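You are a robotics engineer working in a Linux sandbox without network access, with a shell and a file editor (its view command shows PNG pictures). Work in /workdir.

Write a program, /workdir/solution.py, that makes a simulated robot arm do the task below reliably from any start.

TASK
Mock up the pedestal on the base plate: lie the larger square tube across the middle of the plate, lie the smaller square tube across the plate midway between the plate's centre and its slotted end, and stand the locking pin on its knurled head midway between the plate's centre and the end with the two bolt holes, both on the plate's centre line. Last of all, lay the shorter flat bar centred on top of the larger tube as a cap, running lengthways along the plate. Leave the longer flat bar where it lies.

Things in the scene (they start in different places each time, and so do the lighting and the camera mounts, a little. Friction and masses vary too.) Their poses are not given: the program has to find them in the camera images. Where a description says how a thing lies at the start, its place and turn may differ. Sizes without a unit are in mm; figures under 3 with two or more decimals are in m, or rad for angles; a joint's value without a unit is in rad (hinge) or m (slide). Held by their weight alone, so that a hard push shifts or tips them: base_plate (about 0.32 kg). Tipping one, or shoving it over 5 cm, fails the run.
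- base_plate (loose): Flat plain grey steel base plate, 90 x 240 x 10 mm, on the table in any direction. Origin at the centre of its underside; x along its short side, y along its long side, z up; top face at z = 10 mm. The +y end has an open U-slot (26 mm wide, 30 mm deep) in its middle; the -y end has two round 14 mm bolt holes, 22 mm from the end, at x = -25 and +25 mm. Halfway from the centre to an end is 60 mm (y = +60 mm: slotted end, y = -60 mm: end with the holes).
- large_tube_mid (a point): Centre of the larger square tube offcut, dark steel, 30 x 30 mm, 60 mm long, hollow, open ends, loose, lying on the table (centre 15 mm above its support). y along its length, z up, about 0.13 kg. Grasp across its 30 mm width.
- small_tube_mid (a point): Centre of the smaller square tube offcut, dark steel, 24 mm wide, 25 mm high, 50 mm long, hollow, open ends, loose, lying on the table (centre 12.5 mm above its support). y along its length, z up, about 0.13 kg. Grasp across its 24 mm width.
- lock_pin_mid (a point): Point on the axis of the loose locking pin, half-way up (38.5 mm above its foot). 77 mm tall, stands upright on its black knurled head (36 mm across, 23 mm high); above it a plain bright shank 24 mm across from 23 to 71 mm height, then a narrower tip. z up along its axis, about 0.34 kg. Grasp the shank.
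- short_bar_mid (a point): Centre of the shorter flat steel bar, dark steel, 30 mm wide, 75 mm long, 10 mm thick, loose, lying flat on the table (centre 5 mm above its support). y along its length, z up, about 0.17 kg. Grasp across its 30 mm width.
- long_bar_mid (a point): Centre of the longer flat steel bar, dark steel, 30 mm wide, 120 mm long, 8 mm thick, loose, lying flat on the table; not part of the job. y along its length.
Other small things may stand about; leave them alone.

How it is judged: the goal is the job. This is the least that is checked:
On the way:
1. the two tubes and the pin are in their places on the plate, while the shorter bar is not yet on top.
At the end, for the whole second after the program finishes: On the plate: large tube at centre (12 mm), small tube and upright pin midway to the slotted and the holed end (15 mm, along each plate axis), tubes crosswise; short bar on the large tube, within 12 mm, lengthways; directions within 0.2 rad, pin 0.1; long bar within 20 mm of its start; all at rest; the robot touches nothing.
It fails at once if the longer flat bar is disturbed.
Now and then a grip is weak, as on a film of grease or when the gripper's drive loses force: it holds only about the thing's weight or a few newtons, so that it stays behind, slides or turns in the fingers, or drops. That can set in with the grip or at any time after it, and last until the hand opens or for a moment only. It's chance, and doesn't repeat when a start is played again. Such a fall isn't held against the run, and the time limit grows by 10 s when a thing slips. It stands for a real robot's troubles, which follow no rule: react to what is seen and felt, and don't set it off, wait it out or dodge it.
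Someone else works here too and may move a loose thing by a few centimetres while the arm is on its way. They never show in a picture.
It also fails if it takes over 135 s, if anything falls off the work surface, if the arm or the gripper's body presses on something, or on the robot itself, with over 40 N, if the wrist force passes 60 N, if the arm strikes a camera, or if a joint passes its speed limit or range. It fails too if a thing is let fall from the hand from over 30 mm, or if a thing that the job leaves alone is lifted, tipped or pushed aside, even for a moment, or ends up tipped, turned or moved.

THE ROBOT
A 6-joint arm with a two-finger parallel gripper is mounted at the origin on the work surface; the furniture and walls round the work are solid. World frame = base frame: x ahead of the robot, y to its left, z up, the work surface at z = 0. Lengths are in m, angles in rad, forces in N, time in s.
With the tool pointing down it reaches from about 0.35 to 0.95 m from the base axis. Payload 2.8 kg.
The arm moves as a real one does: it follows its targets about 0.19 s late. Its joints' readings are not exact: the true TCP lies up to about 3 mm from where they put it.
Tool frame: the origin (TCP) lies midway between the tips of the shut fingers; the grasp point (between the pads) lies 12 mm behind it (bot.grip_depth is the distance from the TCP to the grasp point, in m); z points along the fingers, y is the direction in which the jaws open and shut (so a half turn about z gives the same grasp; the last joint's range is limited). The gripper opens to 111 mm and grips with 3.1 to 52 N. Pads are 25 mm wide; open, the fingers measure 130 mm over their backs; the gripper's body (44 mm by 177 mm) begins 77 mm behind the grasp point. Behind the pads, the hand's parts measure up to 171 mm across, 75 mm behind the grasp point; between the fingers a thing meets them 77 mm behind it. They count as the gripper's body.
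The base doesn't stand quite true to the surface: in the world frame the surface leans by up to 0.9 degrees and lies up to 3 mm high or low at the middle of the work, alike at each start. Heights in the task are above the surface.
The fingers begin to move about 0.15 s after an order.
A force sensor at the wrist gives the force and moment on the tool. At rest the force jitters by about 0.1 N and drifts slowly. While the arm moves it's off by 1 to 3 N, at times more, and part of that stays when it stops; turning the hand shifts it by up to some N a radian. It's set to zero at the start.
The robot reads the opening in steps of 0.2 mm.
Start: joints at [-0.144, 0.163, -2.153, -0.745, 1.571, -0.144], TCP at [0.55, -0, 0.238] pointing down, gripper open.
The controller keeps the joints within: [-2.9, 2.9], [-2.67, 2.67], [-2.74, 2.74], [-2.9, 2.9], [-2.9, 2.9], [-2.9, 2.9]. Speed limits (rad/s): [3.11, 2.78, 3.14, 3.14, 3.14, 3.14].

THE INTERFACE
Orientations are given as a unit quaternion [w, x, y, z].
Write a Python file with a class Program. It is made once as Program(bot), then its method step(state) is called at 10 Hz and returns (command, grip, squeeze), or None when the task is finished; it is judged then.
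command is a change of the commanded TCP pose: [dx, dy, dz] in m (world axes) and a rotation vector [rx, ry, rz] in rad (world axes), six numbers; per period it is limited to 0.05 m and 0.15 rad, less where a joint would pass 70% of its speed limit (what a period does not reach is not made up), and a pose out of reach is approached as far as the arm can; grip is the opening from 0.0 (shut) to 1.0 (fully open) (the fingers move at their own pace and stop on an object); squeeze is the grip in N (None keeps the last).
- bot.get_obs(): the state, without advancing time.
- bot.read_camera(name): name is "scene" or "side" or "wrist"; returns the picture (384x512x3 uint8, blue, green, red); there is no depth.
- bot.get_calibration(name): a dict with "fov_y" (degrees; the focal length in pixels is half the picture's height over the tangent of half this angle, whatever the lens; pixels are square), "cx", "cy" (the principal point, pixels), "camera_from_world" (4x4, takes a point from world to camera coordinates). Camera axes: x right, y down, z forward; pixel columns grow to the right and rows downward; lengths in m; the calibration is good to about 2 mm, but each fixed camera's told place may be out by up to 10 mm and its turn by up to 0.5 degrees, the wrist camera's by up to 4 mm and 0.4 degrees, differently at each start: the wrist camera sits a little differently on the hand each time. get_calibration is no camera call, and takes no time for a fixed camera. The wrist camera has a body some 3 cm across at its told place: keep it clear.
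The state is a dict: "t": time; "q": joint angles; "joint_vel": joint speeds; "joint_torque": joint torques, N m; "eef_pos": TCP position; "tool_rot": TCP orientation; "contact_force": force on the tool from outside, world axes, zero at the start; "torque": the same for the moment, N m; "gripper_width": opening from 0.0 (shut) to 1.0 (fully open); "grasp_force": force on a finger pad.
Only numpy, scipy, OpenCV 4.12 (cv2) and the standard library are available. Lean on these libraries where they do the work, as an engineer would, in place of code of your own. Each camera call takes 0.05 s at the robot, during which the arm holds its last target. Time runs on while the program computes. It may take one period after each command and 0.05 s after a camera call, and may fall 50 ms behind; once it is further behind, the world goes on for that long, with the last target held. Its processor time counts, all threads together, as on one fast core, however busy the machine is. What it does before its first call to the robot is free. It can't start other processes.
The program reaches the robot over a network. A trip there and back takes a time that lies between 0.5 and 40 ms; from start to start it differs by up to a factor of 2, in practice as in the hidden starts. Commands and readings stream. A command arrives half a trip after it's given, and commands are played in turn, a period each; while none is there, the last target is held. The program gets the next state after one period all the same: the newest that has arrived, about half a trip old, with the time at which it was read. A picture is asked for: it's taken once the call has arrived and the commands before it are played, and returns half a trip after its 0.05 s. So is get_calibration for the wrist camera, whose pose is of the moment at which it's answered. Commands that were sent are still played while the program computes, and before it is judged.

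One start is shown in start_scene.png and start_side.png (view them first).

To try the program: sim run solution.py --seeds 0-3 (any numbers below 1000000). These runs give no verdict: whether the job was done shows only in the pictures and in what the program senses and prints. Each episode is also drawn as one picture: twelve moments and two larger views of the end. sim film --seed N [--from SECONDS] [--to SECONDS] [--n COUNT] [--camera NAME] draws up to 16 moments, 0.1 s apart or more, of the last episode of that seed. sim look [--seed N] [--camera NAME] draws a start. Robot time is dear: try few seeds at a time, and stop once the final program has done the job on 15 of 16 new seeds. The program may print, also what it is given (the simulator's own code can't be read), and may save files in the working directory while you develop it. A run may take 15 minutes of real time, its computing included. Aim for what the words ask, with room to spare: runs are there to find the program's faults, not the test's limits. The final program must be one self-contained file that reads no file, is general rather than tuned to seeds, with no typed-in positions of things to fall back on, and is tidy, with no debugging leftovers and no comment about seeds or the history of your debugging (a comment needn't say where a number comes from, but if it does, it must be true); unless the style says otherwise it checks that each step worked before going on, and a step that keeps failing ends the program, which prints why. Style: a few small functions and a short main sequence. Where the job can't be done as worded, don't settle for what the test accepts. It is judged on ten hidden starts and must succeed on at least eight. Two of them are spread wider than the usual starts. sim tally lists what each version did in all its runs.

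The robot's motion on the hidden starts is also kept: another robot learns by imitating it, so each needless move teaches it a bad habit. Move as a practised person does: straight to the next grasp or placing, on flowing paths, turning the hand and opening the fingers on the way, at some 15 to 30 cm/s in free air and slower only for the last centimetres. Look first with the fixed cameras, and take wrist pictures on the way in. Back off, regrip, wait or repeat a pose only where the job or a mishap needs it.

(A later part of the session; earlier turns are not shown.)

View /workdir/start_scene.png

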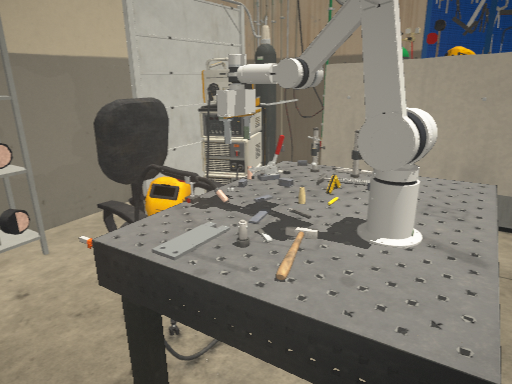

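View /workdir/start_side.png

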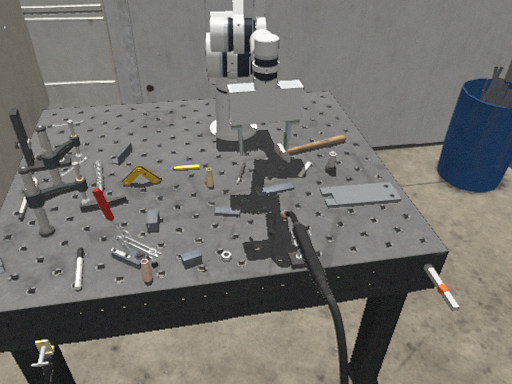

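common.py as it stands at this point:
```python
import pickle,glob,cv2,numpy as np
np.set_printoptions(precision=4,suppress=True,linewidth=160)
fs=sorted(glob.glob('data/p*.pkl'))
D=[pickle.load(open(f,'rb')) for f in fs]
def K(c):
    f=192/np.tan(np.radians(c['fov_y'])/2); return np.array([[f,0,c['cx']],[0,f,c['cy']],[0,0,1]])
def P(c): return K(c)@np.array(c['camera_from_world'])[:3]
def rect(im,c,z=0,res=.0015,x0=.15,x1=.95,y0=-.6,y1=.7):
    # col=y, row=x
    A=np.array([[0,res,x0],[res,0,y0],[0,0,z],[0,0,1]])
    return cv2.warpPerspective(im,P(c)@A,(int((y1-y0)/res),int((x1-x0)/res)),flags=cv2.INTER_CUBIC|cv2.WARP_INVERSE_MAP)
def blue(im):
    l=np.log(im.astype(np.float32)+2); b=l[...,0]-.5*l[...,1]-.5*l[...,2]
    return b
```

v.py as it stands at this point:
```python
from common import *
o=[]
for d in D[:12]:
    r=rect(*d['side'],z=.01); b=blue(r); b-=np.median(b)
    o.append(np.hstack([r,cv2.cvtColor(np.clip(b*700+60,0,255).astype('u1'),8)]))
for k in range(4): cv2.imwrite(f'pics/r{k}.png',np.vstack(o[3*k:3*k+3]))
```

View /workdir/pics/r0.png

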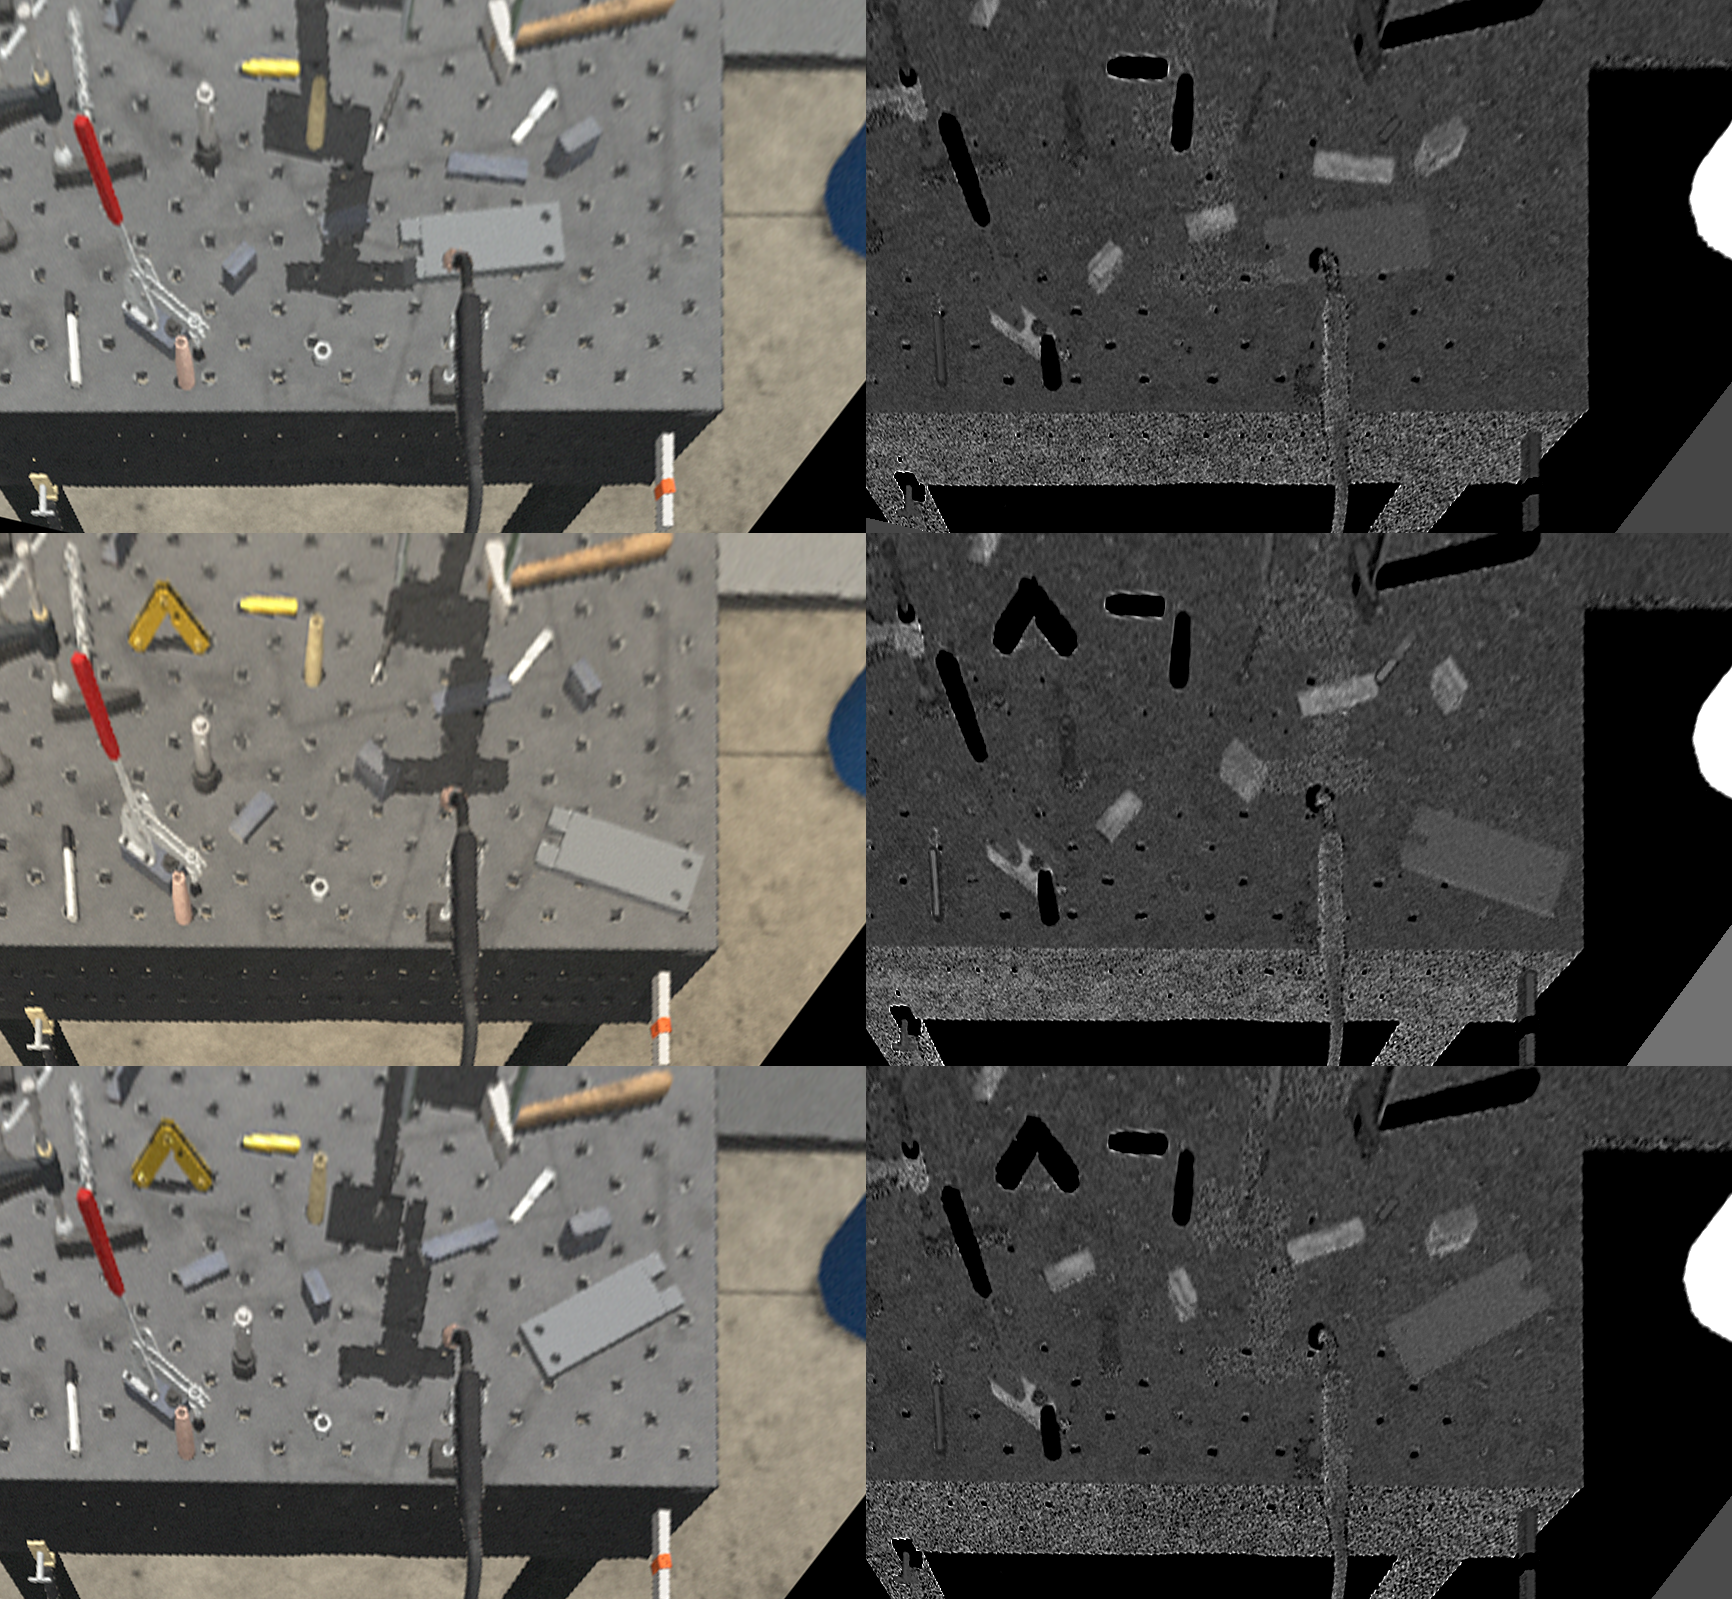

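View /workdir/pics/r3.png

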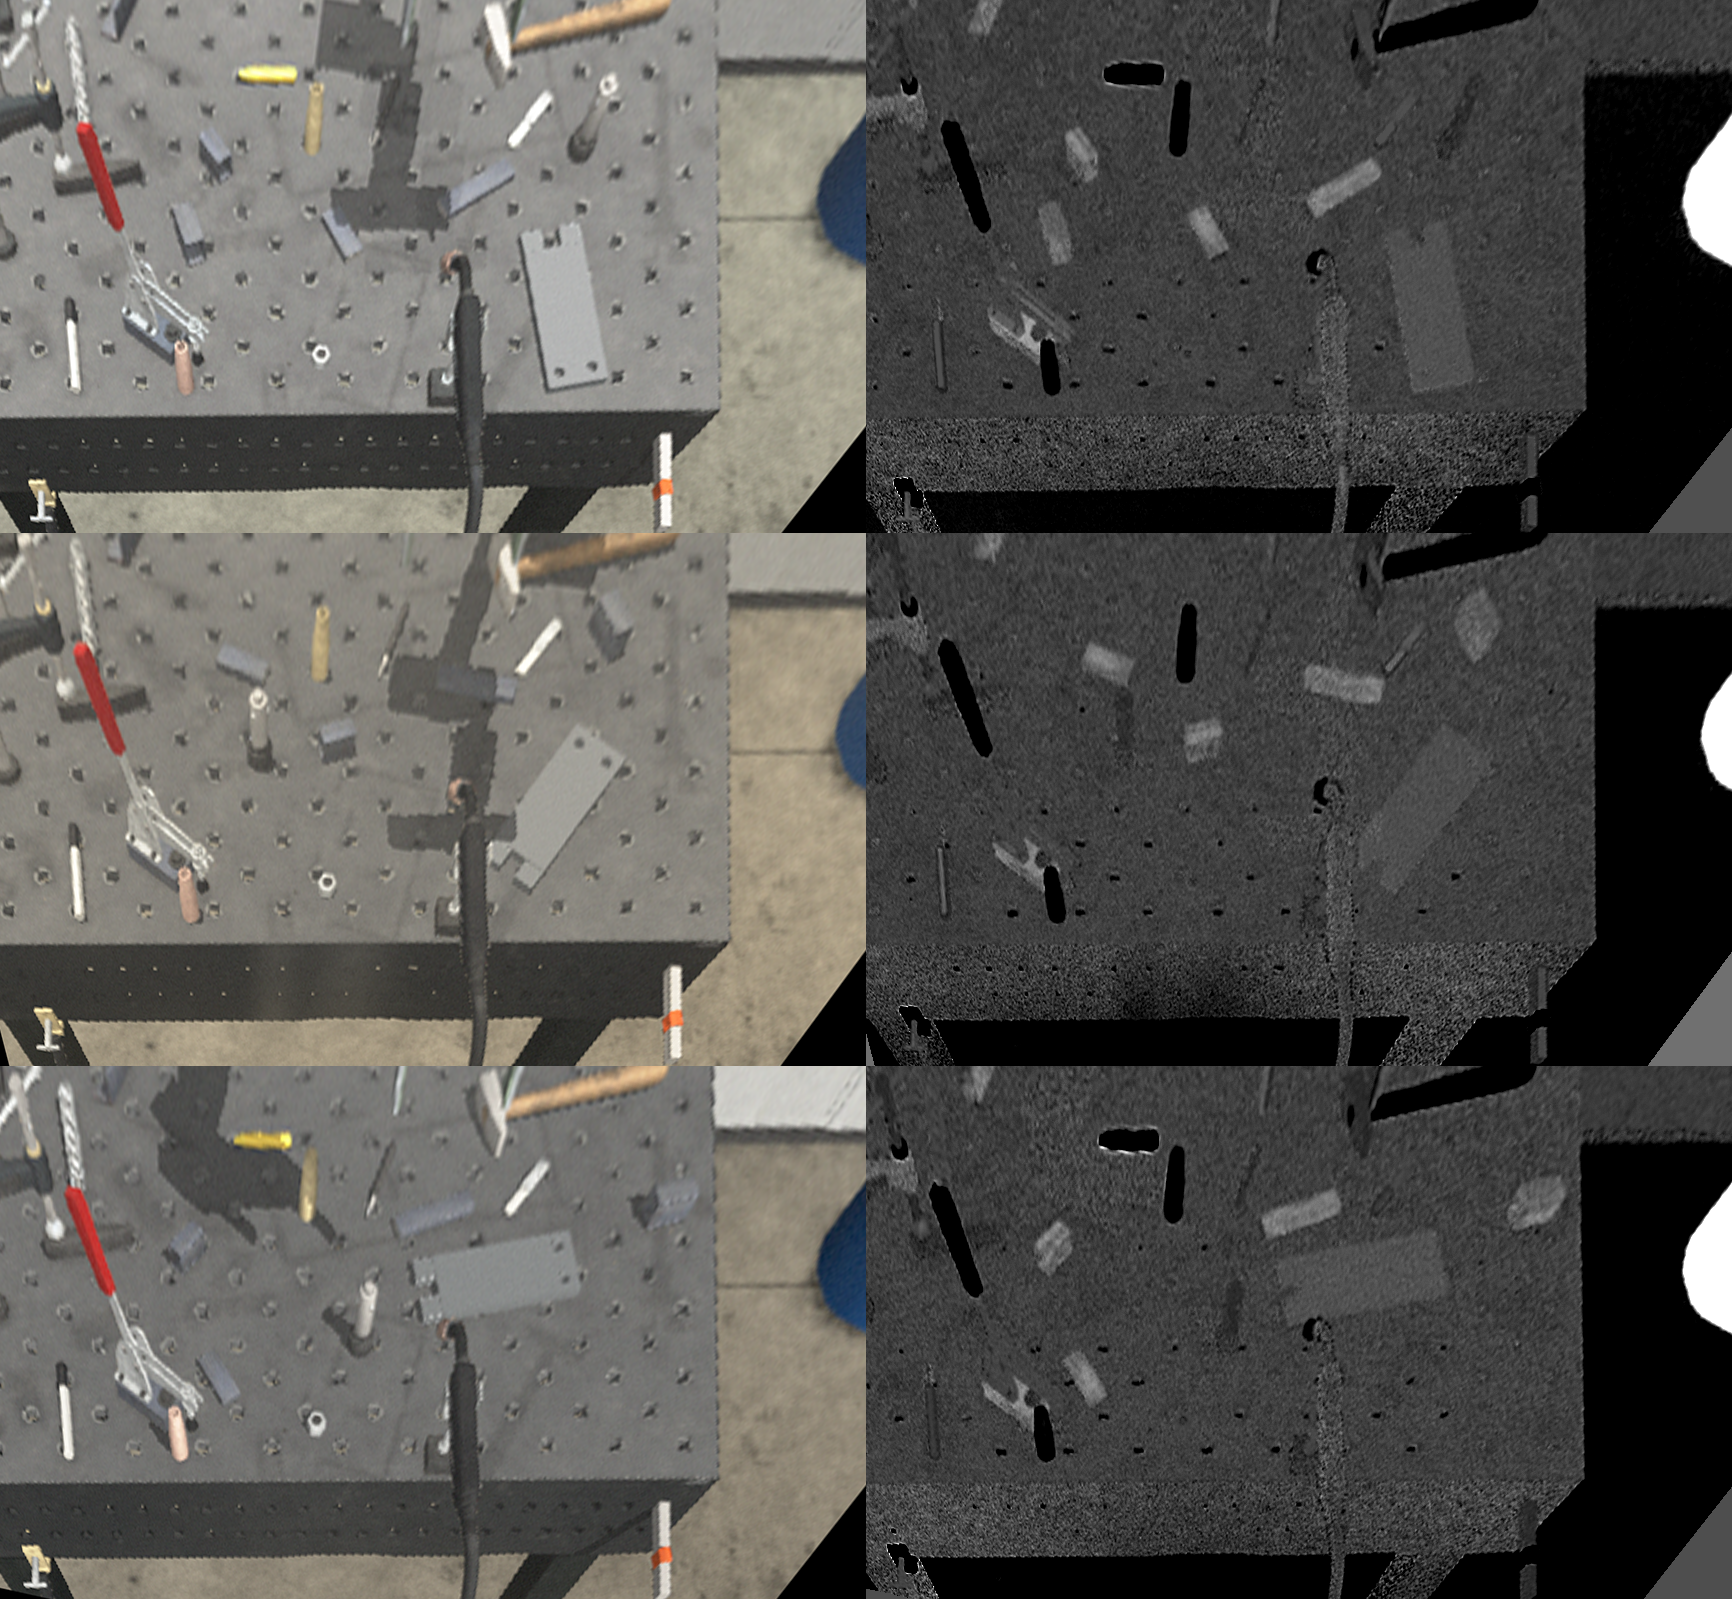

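```bash
cd /workdir; cat > v.py <<'E'
from common import *
def g(b,s): return cv2.cvtColor(np.clip(b*s+90,0,255).astype('u1'),8)
for nm in ('wrist','side'):
  o=[]
  for d in [D[i] for i in (0,2,5,11)]:
    r=d[nm][0]; l=np.log(cv2.GaussianBlur(r.astype('f4'),(0,0),.8)+2)
    b=l[...,0]-l[...,2]; b-=np.median(b[100:300]); c=l[...,1]-l[...,2]; c-=np.median(c[100:300])
    o.append(np.hstack([r,g(b,900),g(c,2000)]))
  cv2.imwrite(f'pics/c_{nm}.png',np.vstack(o))
def tri(d,obs):
    A=[]
    for n,(u,v) in obs.items():
        p=P(d[n][1]); A+=[u*p[2]-p[0],v*p[2]-p[1]]
    X=np.linalg.svd(A)[2][-1]; X=X/X[3]
    return X[:3],[((P(d[n][1])@X)[:2]/(P(d[n][1])@X)[2]).round() for n in obs]
print(tri(D[0],dict(wrist=(178,166),scene=(220,193),side=(287,213))))
print(tri(D[0],dict(wrist=(168,122),scene=(211,185))))
for n in ('side','scene'):
    im=D[0][n][0]; 
cv2.imwrite('pics/z.png',np.vstack([cv2.resize(D[0]['side'][0][120:320,60:400],None,fx=4,fy=4,interpolation=2),cv2.resize(D[0]['scene'][0][110:260,60:400],None,fx=4,fy=4,interpolation=2)]))
E
python3 v.py
```

View /workdir/pics/c_wrist.png

View /workdir/pics/c_side.png

View /workdir/pics/z.png

```text
(array([0.5549, 0.0634, 0.0282]), [array([175., 164.]), array([218., 195.]), array([285., 211.])])
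(array([0.595 , 0.0589, 0.0578]), [array([171., 126.]), array([210., 185.])])
```

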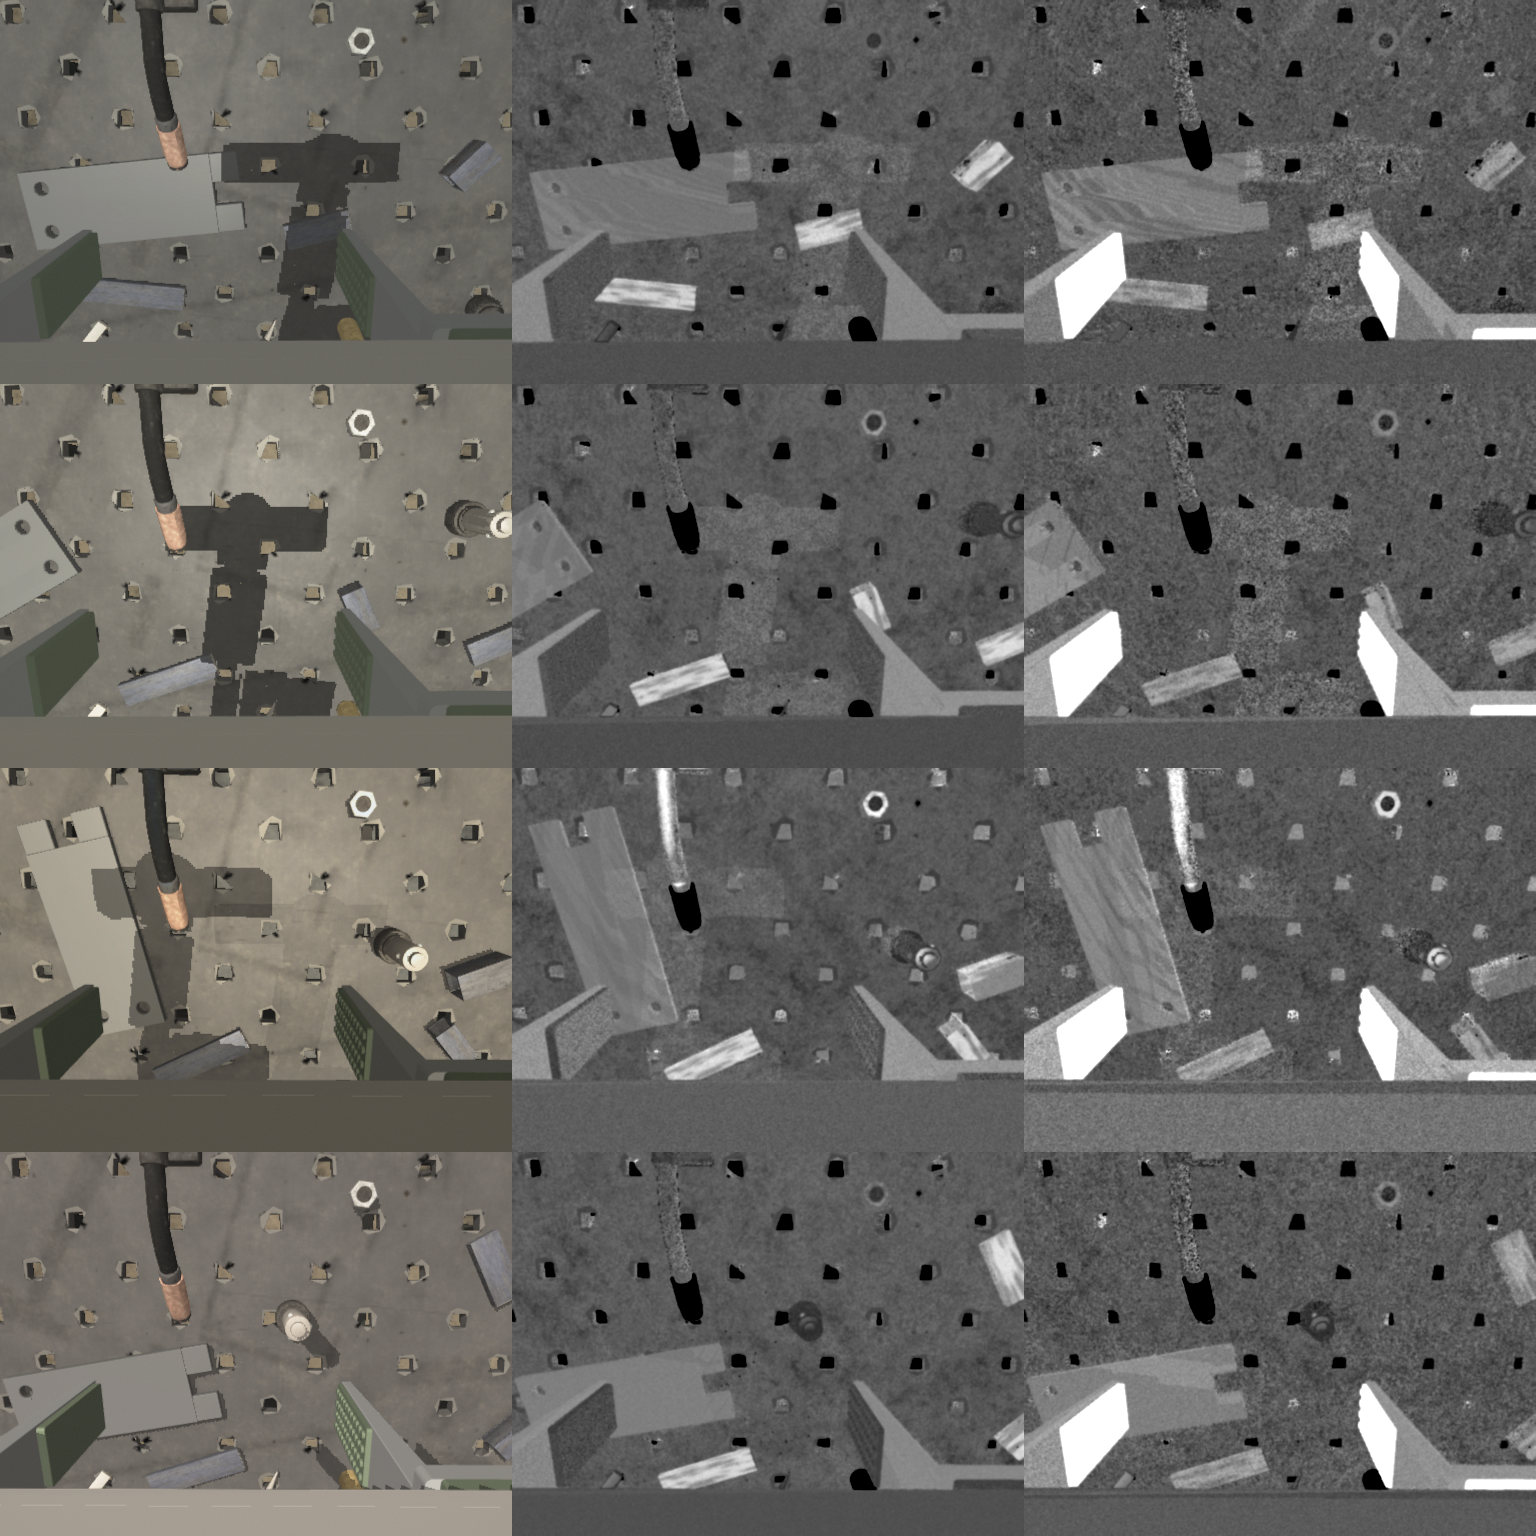

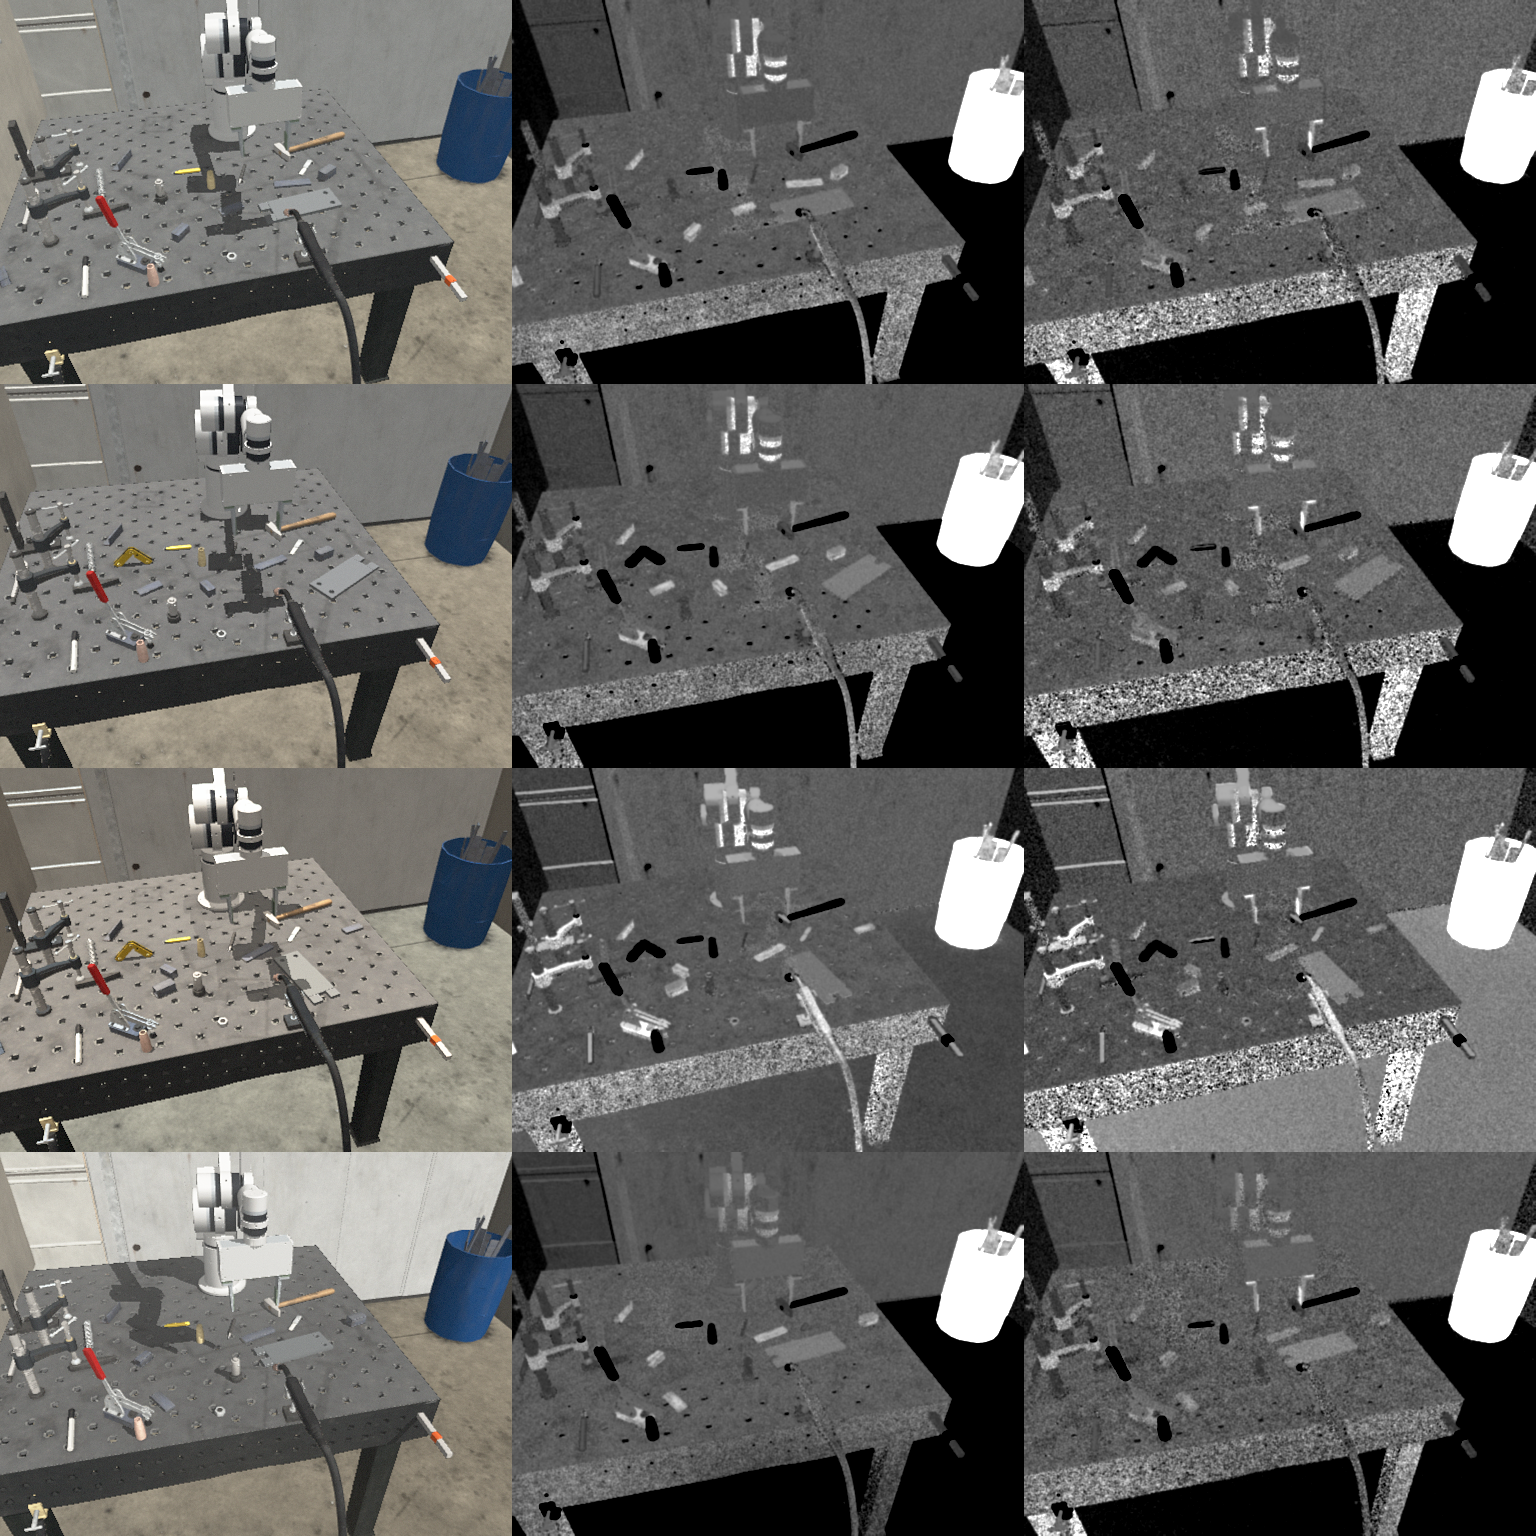

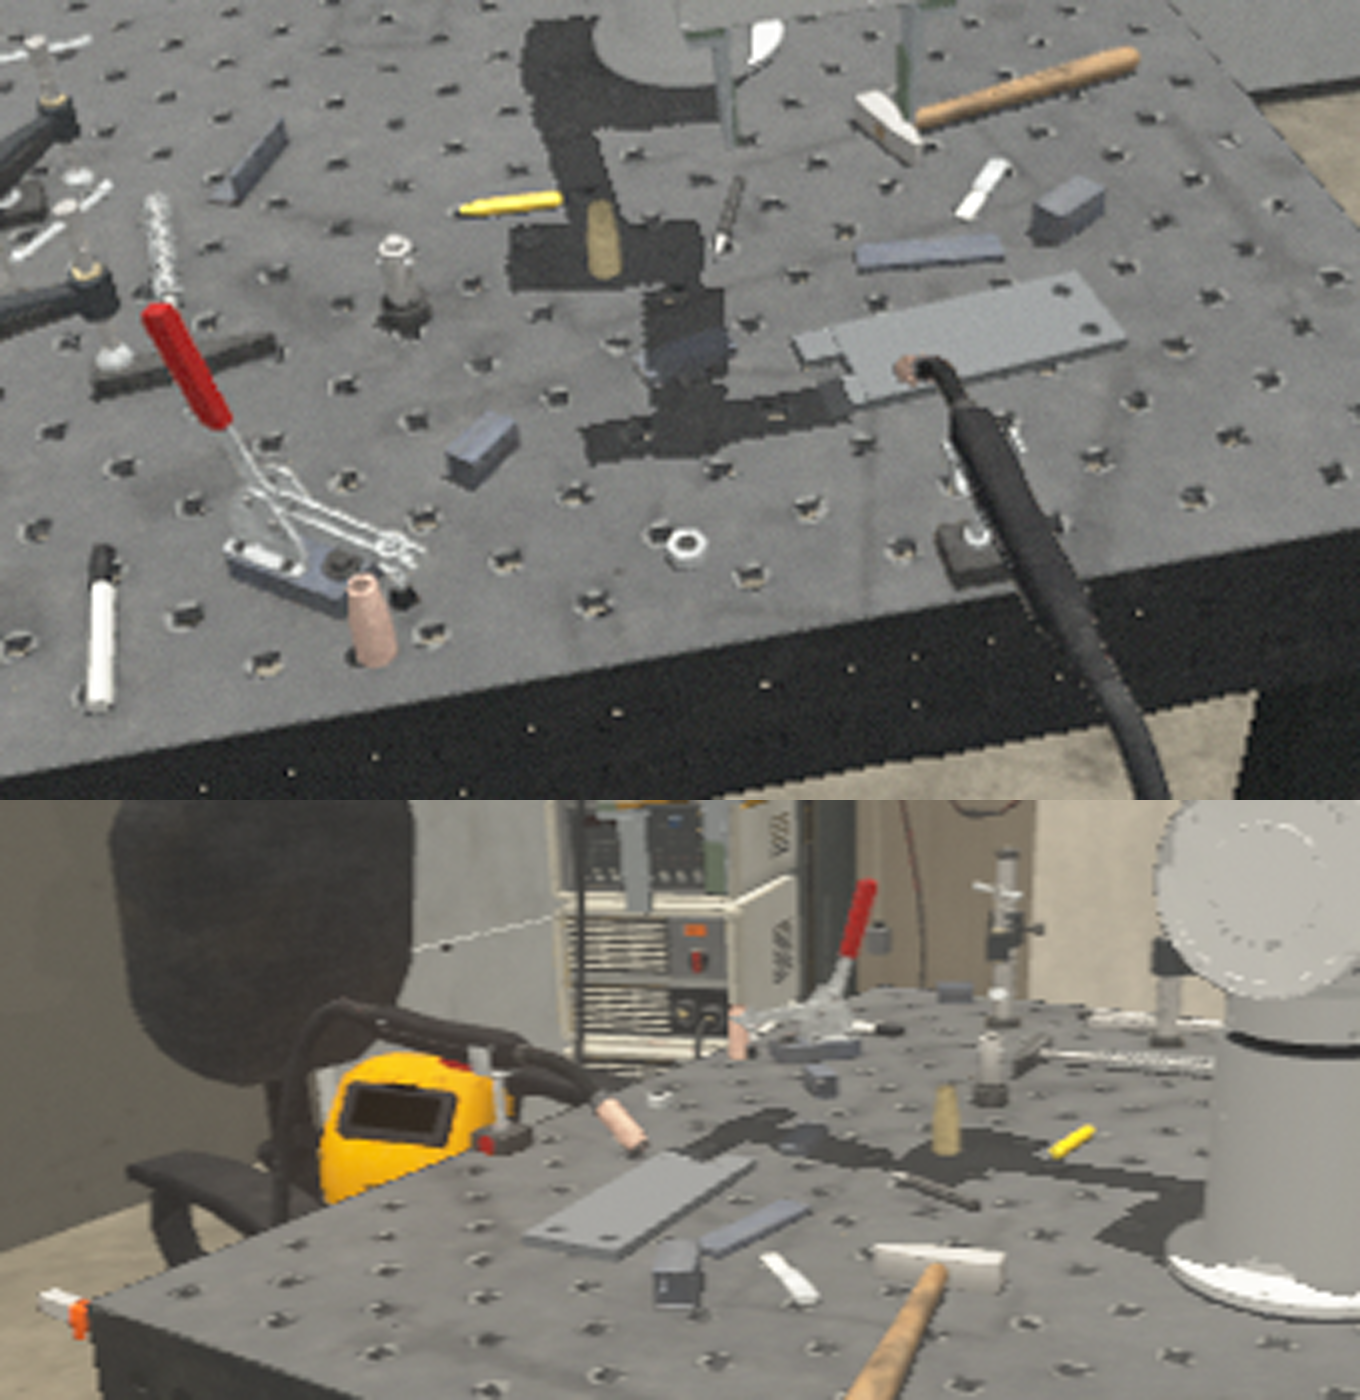

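```bash
cd /workdir; mkdir -p log; cat > probe2.py <<'E'
import numpy as np, cv2, pickle
from scipy.spatial.transform import Rotation as R
class Program:
    def __init__(s, bot):
        s.bot=bot; s.st=bot.get_obs(); s.p=np.array(s.st['eef_pos']); s.g=1.; s.L=[]; s.I=[]; s.gen=s.main(); s.yaw=0
    def pic(s,tag,cal=True):
        a=s.bot.get_obs(); im=s.bot.read_camera('wrist'); b=s.bot.get_obs()
        c=s.bot.get_calibration('wrist') if cal else None; d=s.bot.get_obs()
        s.I.append((tag,im,a,b,c,d))
    def go(s,p,v=.2,pics=0,yaw=None):
        d=np.array(p)-s.p; dy=0 if yaw is None else yaw-s.yaw; n=max(1,int(np.ceil(max(np.linalg.norm(d)/v*10,abs(dy)/.1))))
        for i in range(n):
            if pics and i%pics==pics-1: s.pic('move',False)
            s.p+=d/n; s.yaw+=dy/n; yield [*(d/n),0,0,dy/n]
    def wait(s,n):
        for i in range(n): yield [0]*6
    def main(s):
        for g in (1,.7,.45,.27,0):
            s.g=g; yield from s.wait(8); s.pic('open')
        s.g=.45
        yield from s.go([.5,-.25,.14]); yield from s.wait(8); s.pic('still')
        yield from s.go([.5,.25,.14],.25,3); yield from s.wait(8); s.pic('still')
        yield from s.go([.5,-.2,.14],.25,3); yield from s.wait(8); s.pic('still')
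        for xy,yaw in ((( .46,-.2),0),((.64,-.12),0),((.42,-.02),0),((.62,.3),1.),((.33,.38),1.)):
            yield from s.go([*xy,.14],.25,yaw=yaw);yield from s.wait(5); s.pic('still'); yield from s.go([*xy,.015]); yield from s.wait(6); s.pic('still')
            f0=s.st['contact_force'][2]
            while s.st['contact_force'][2]-f0<3 and s.p[2]>-.02: yield from s.go(s.p-[0,0,.00099],.01)
            a=(s.st['eef_pos'].copy(),s.st['contact_force'][2]-f0)
            yield from s.wait(4)
            print(a,s.st['eef_pos'],s.p,s.st['contact_force'][2]-f0,s.st['q'].round(2))
            yield from s.go([*xy,.14])
        pickle.dump((s.L,s.I),open('/workdir/log/probe2.pkl','wb'))
    def step(s,st):
        s.st=st; s.L.append((st,s.p.copy(),s.g))
        c=next(s.gen,None)
        return None if c is None else (c,s.g,20)
E
time sim run probe2.py --seeds 0
```

```text
seed 0: stopped at 18.22 s: the force at the wrist passed 60 N (18.22 s)
  peaks (forces smoothed over 0.04 s; joint_speed as a share of its limit): {'wrist_N': 62.34, 'joint_speed': 0.23}
seed 0 drawn, picture: /workdir/pics/film_13_0.png
1 run

real	0m19.145s
user	0m0.031s
sys	0m0.004s
```

View /workdir/pics/film_13_0.png

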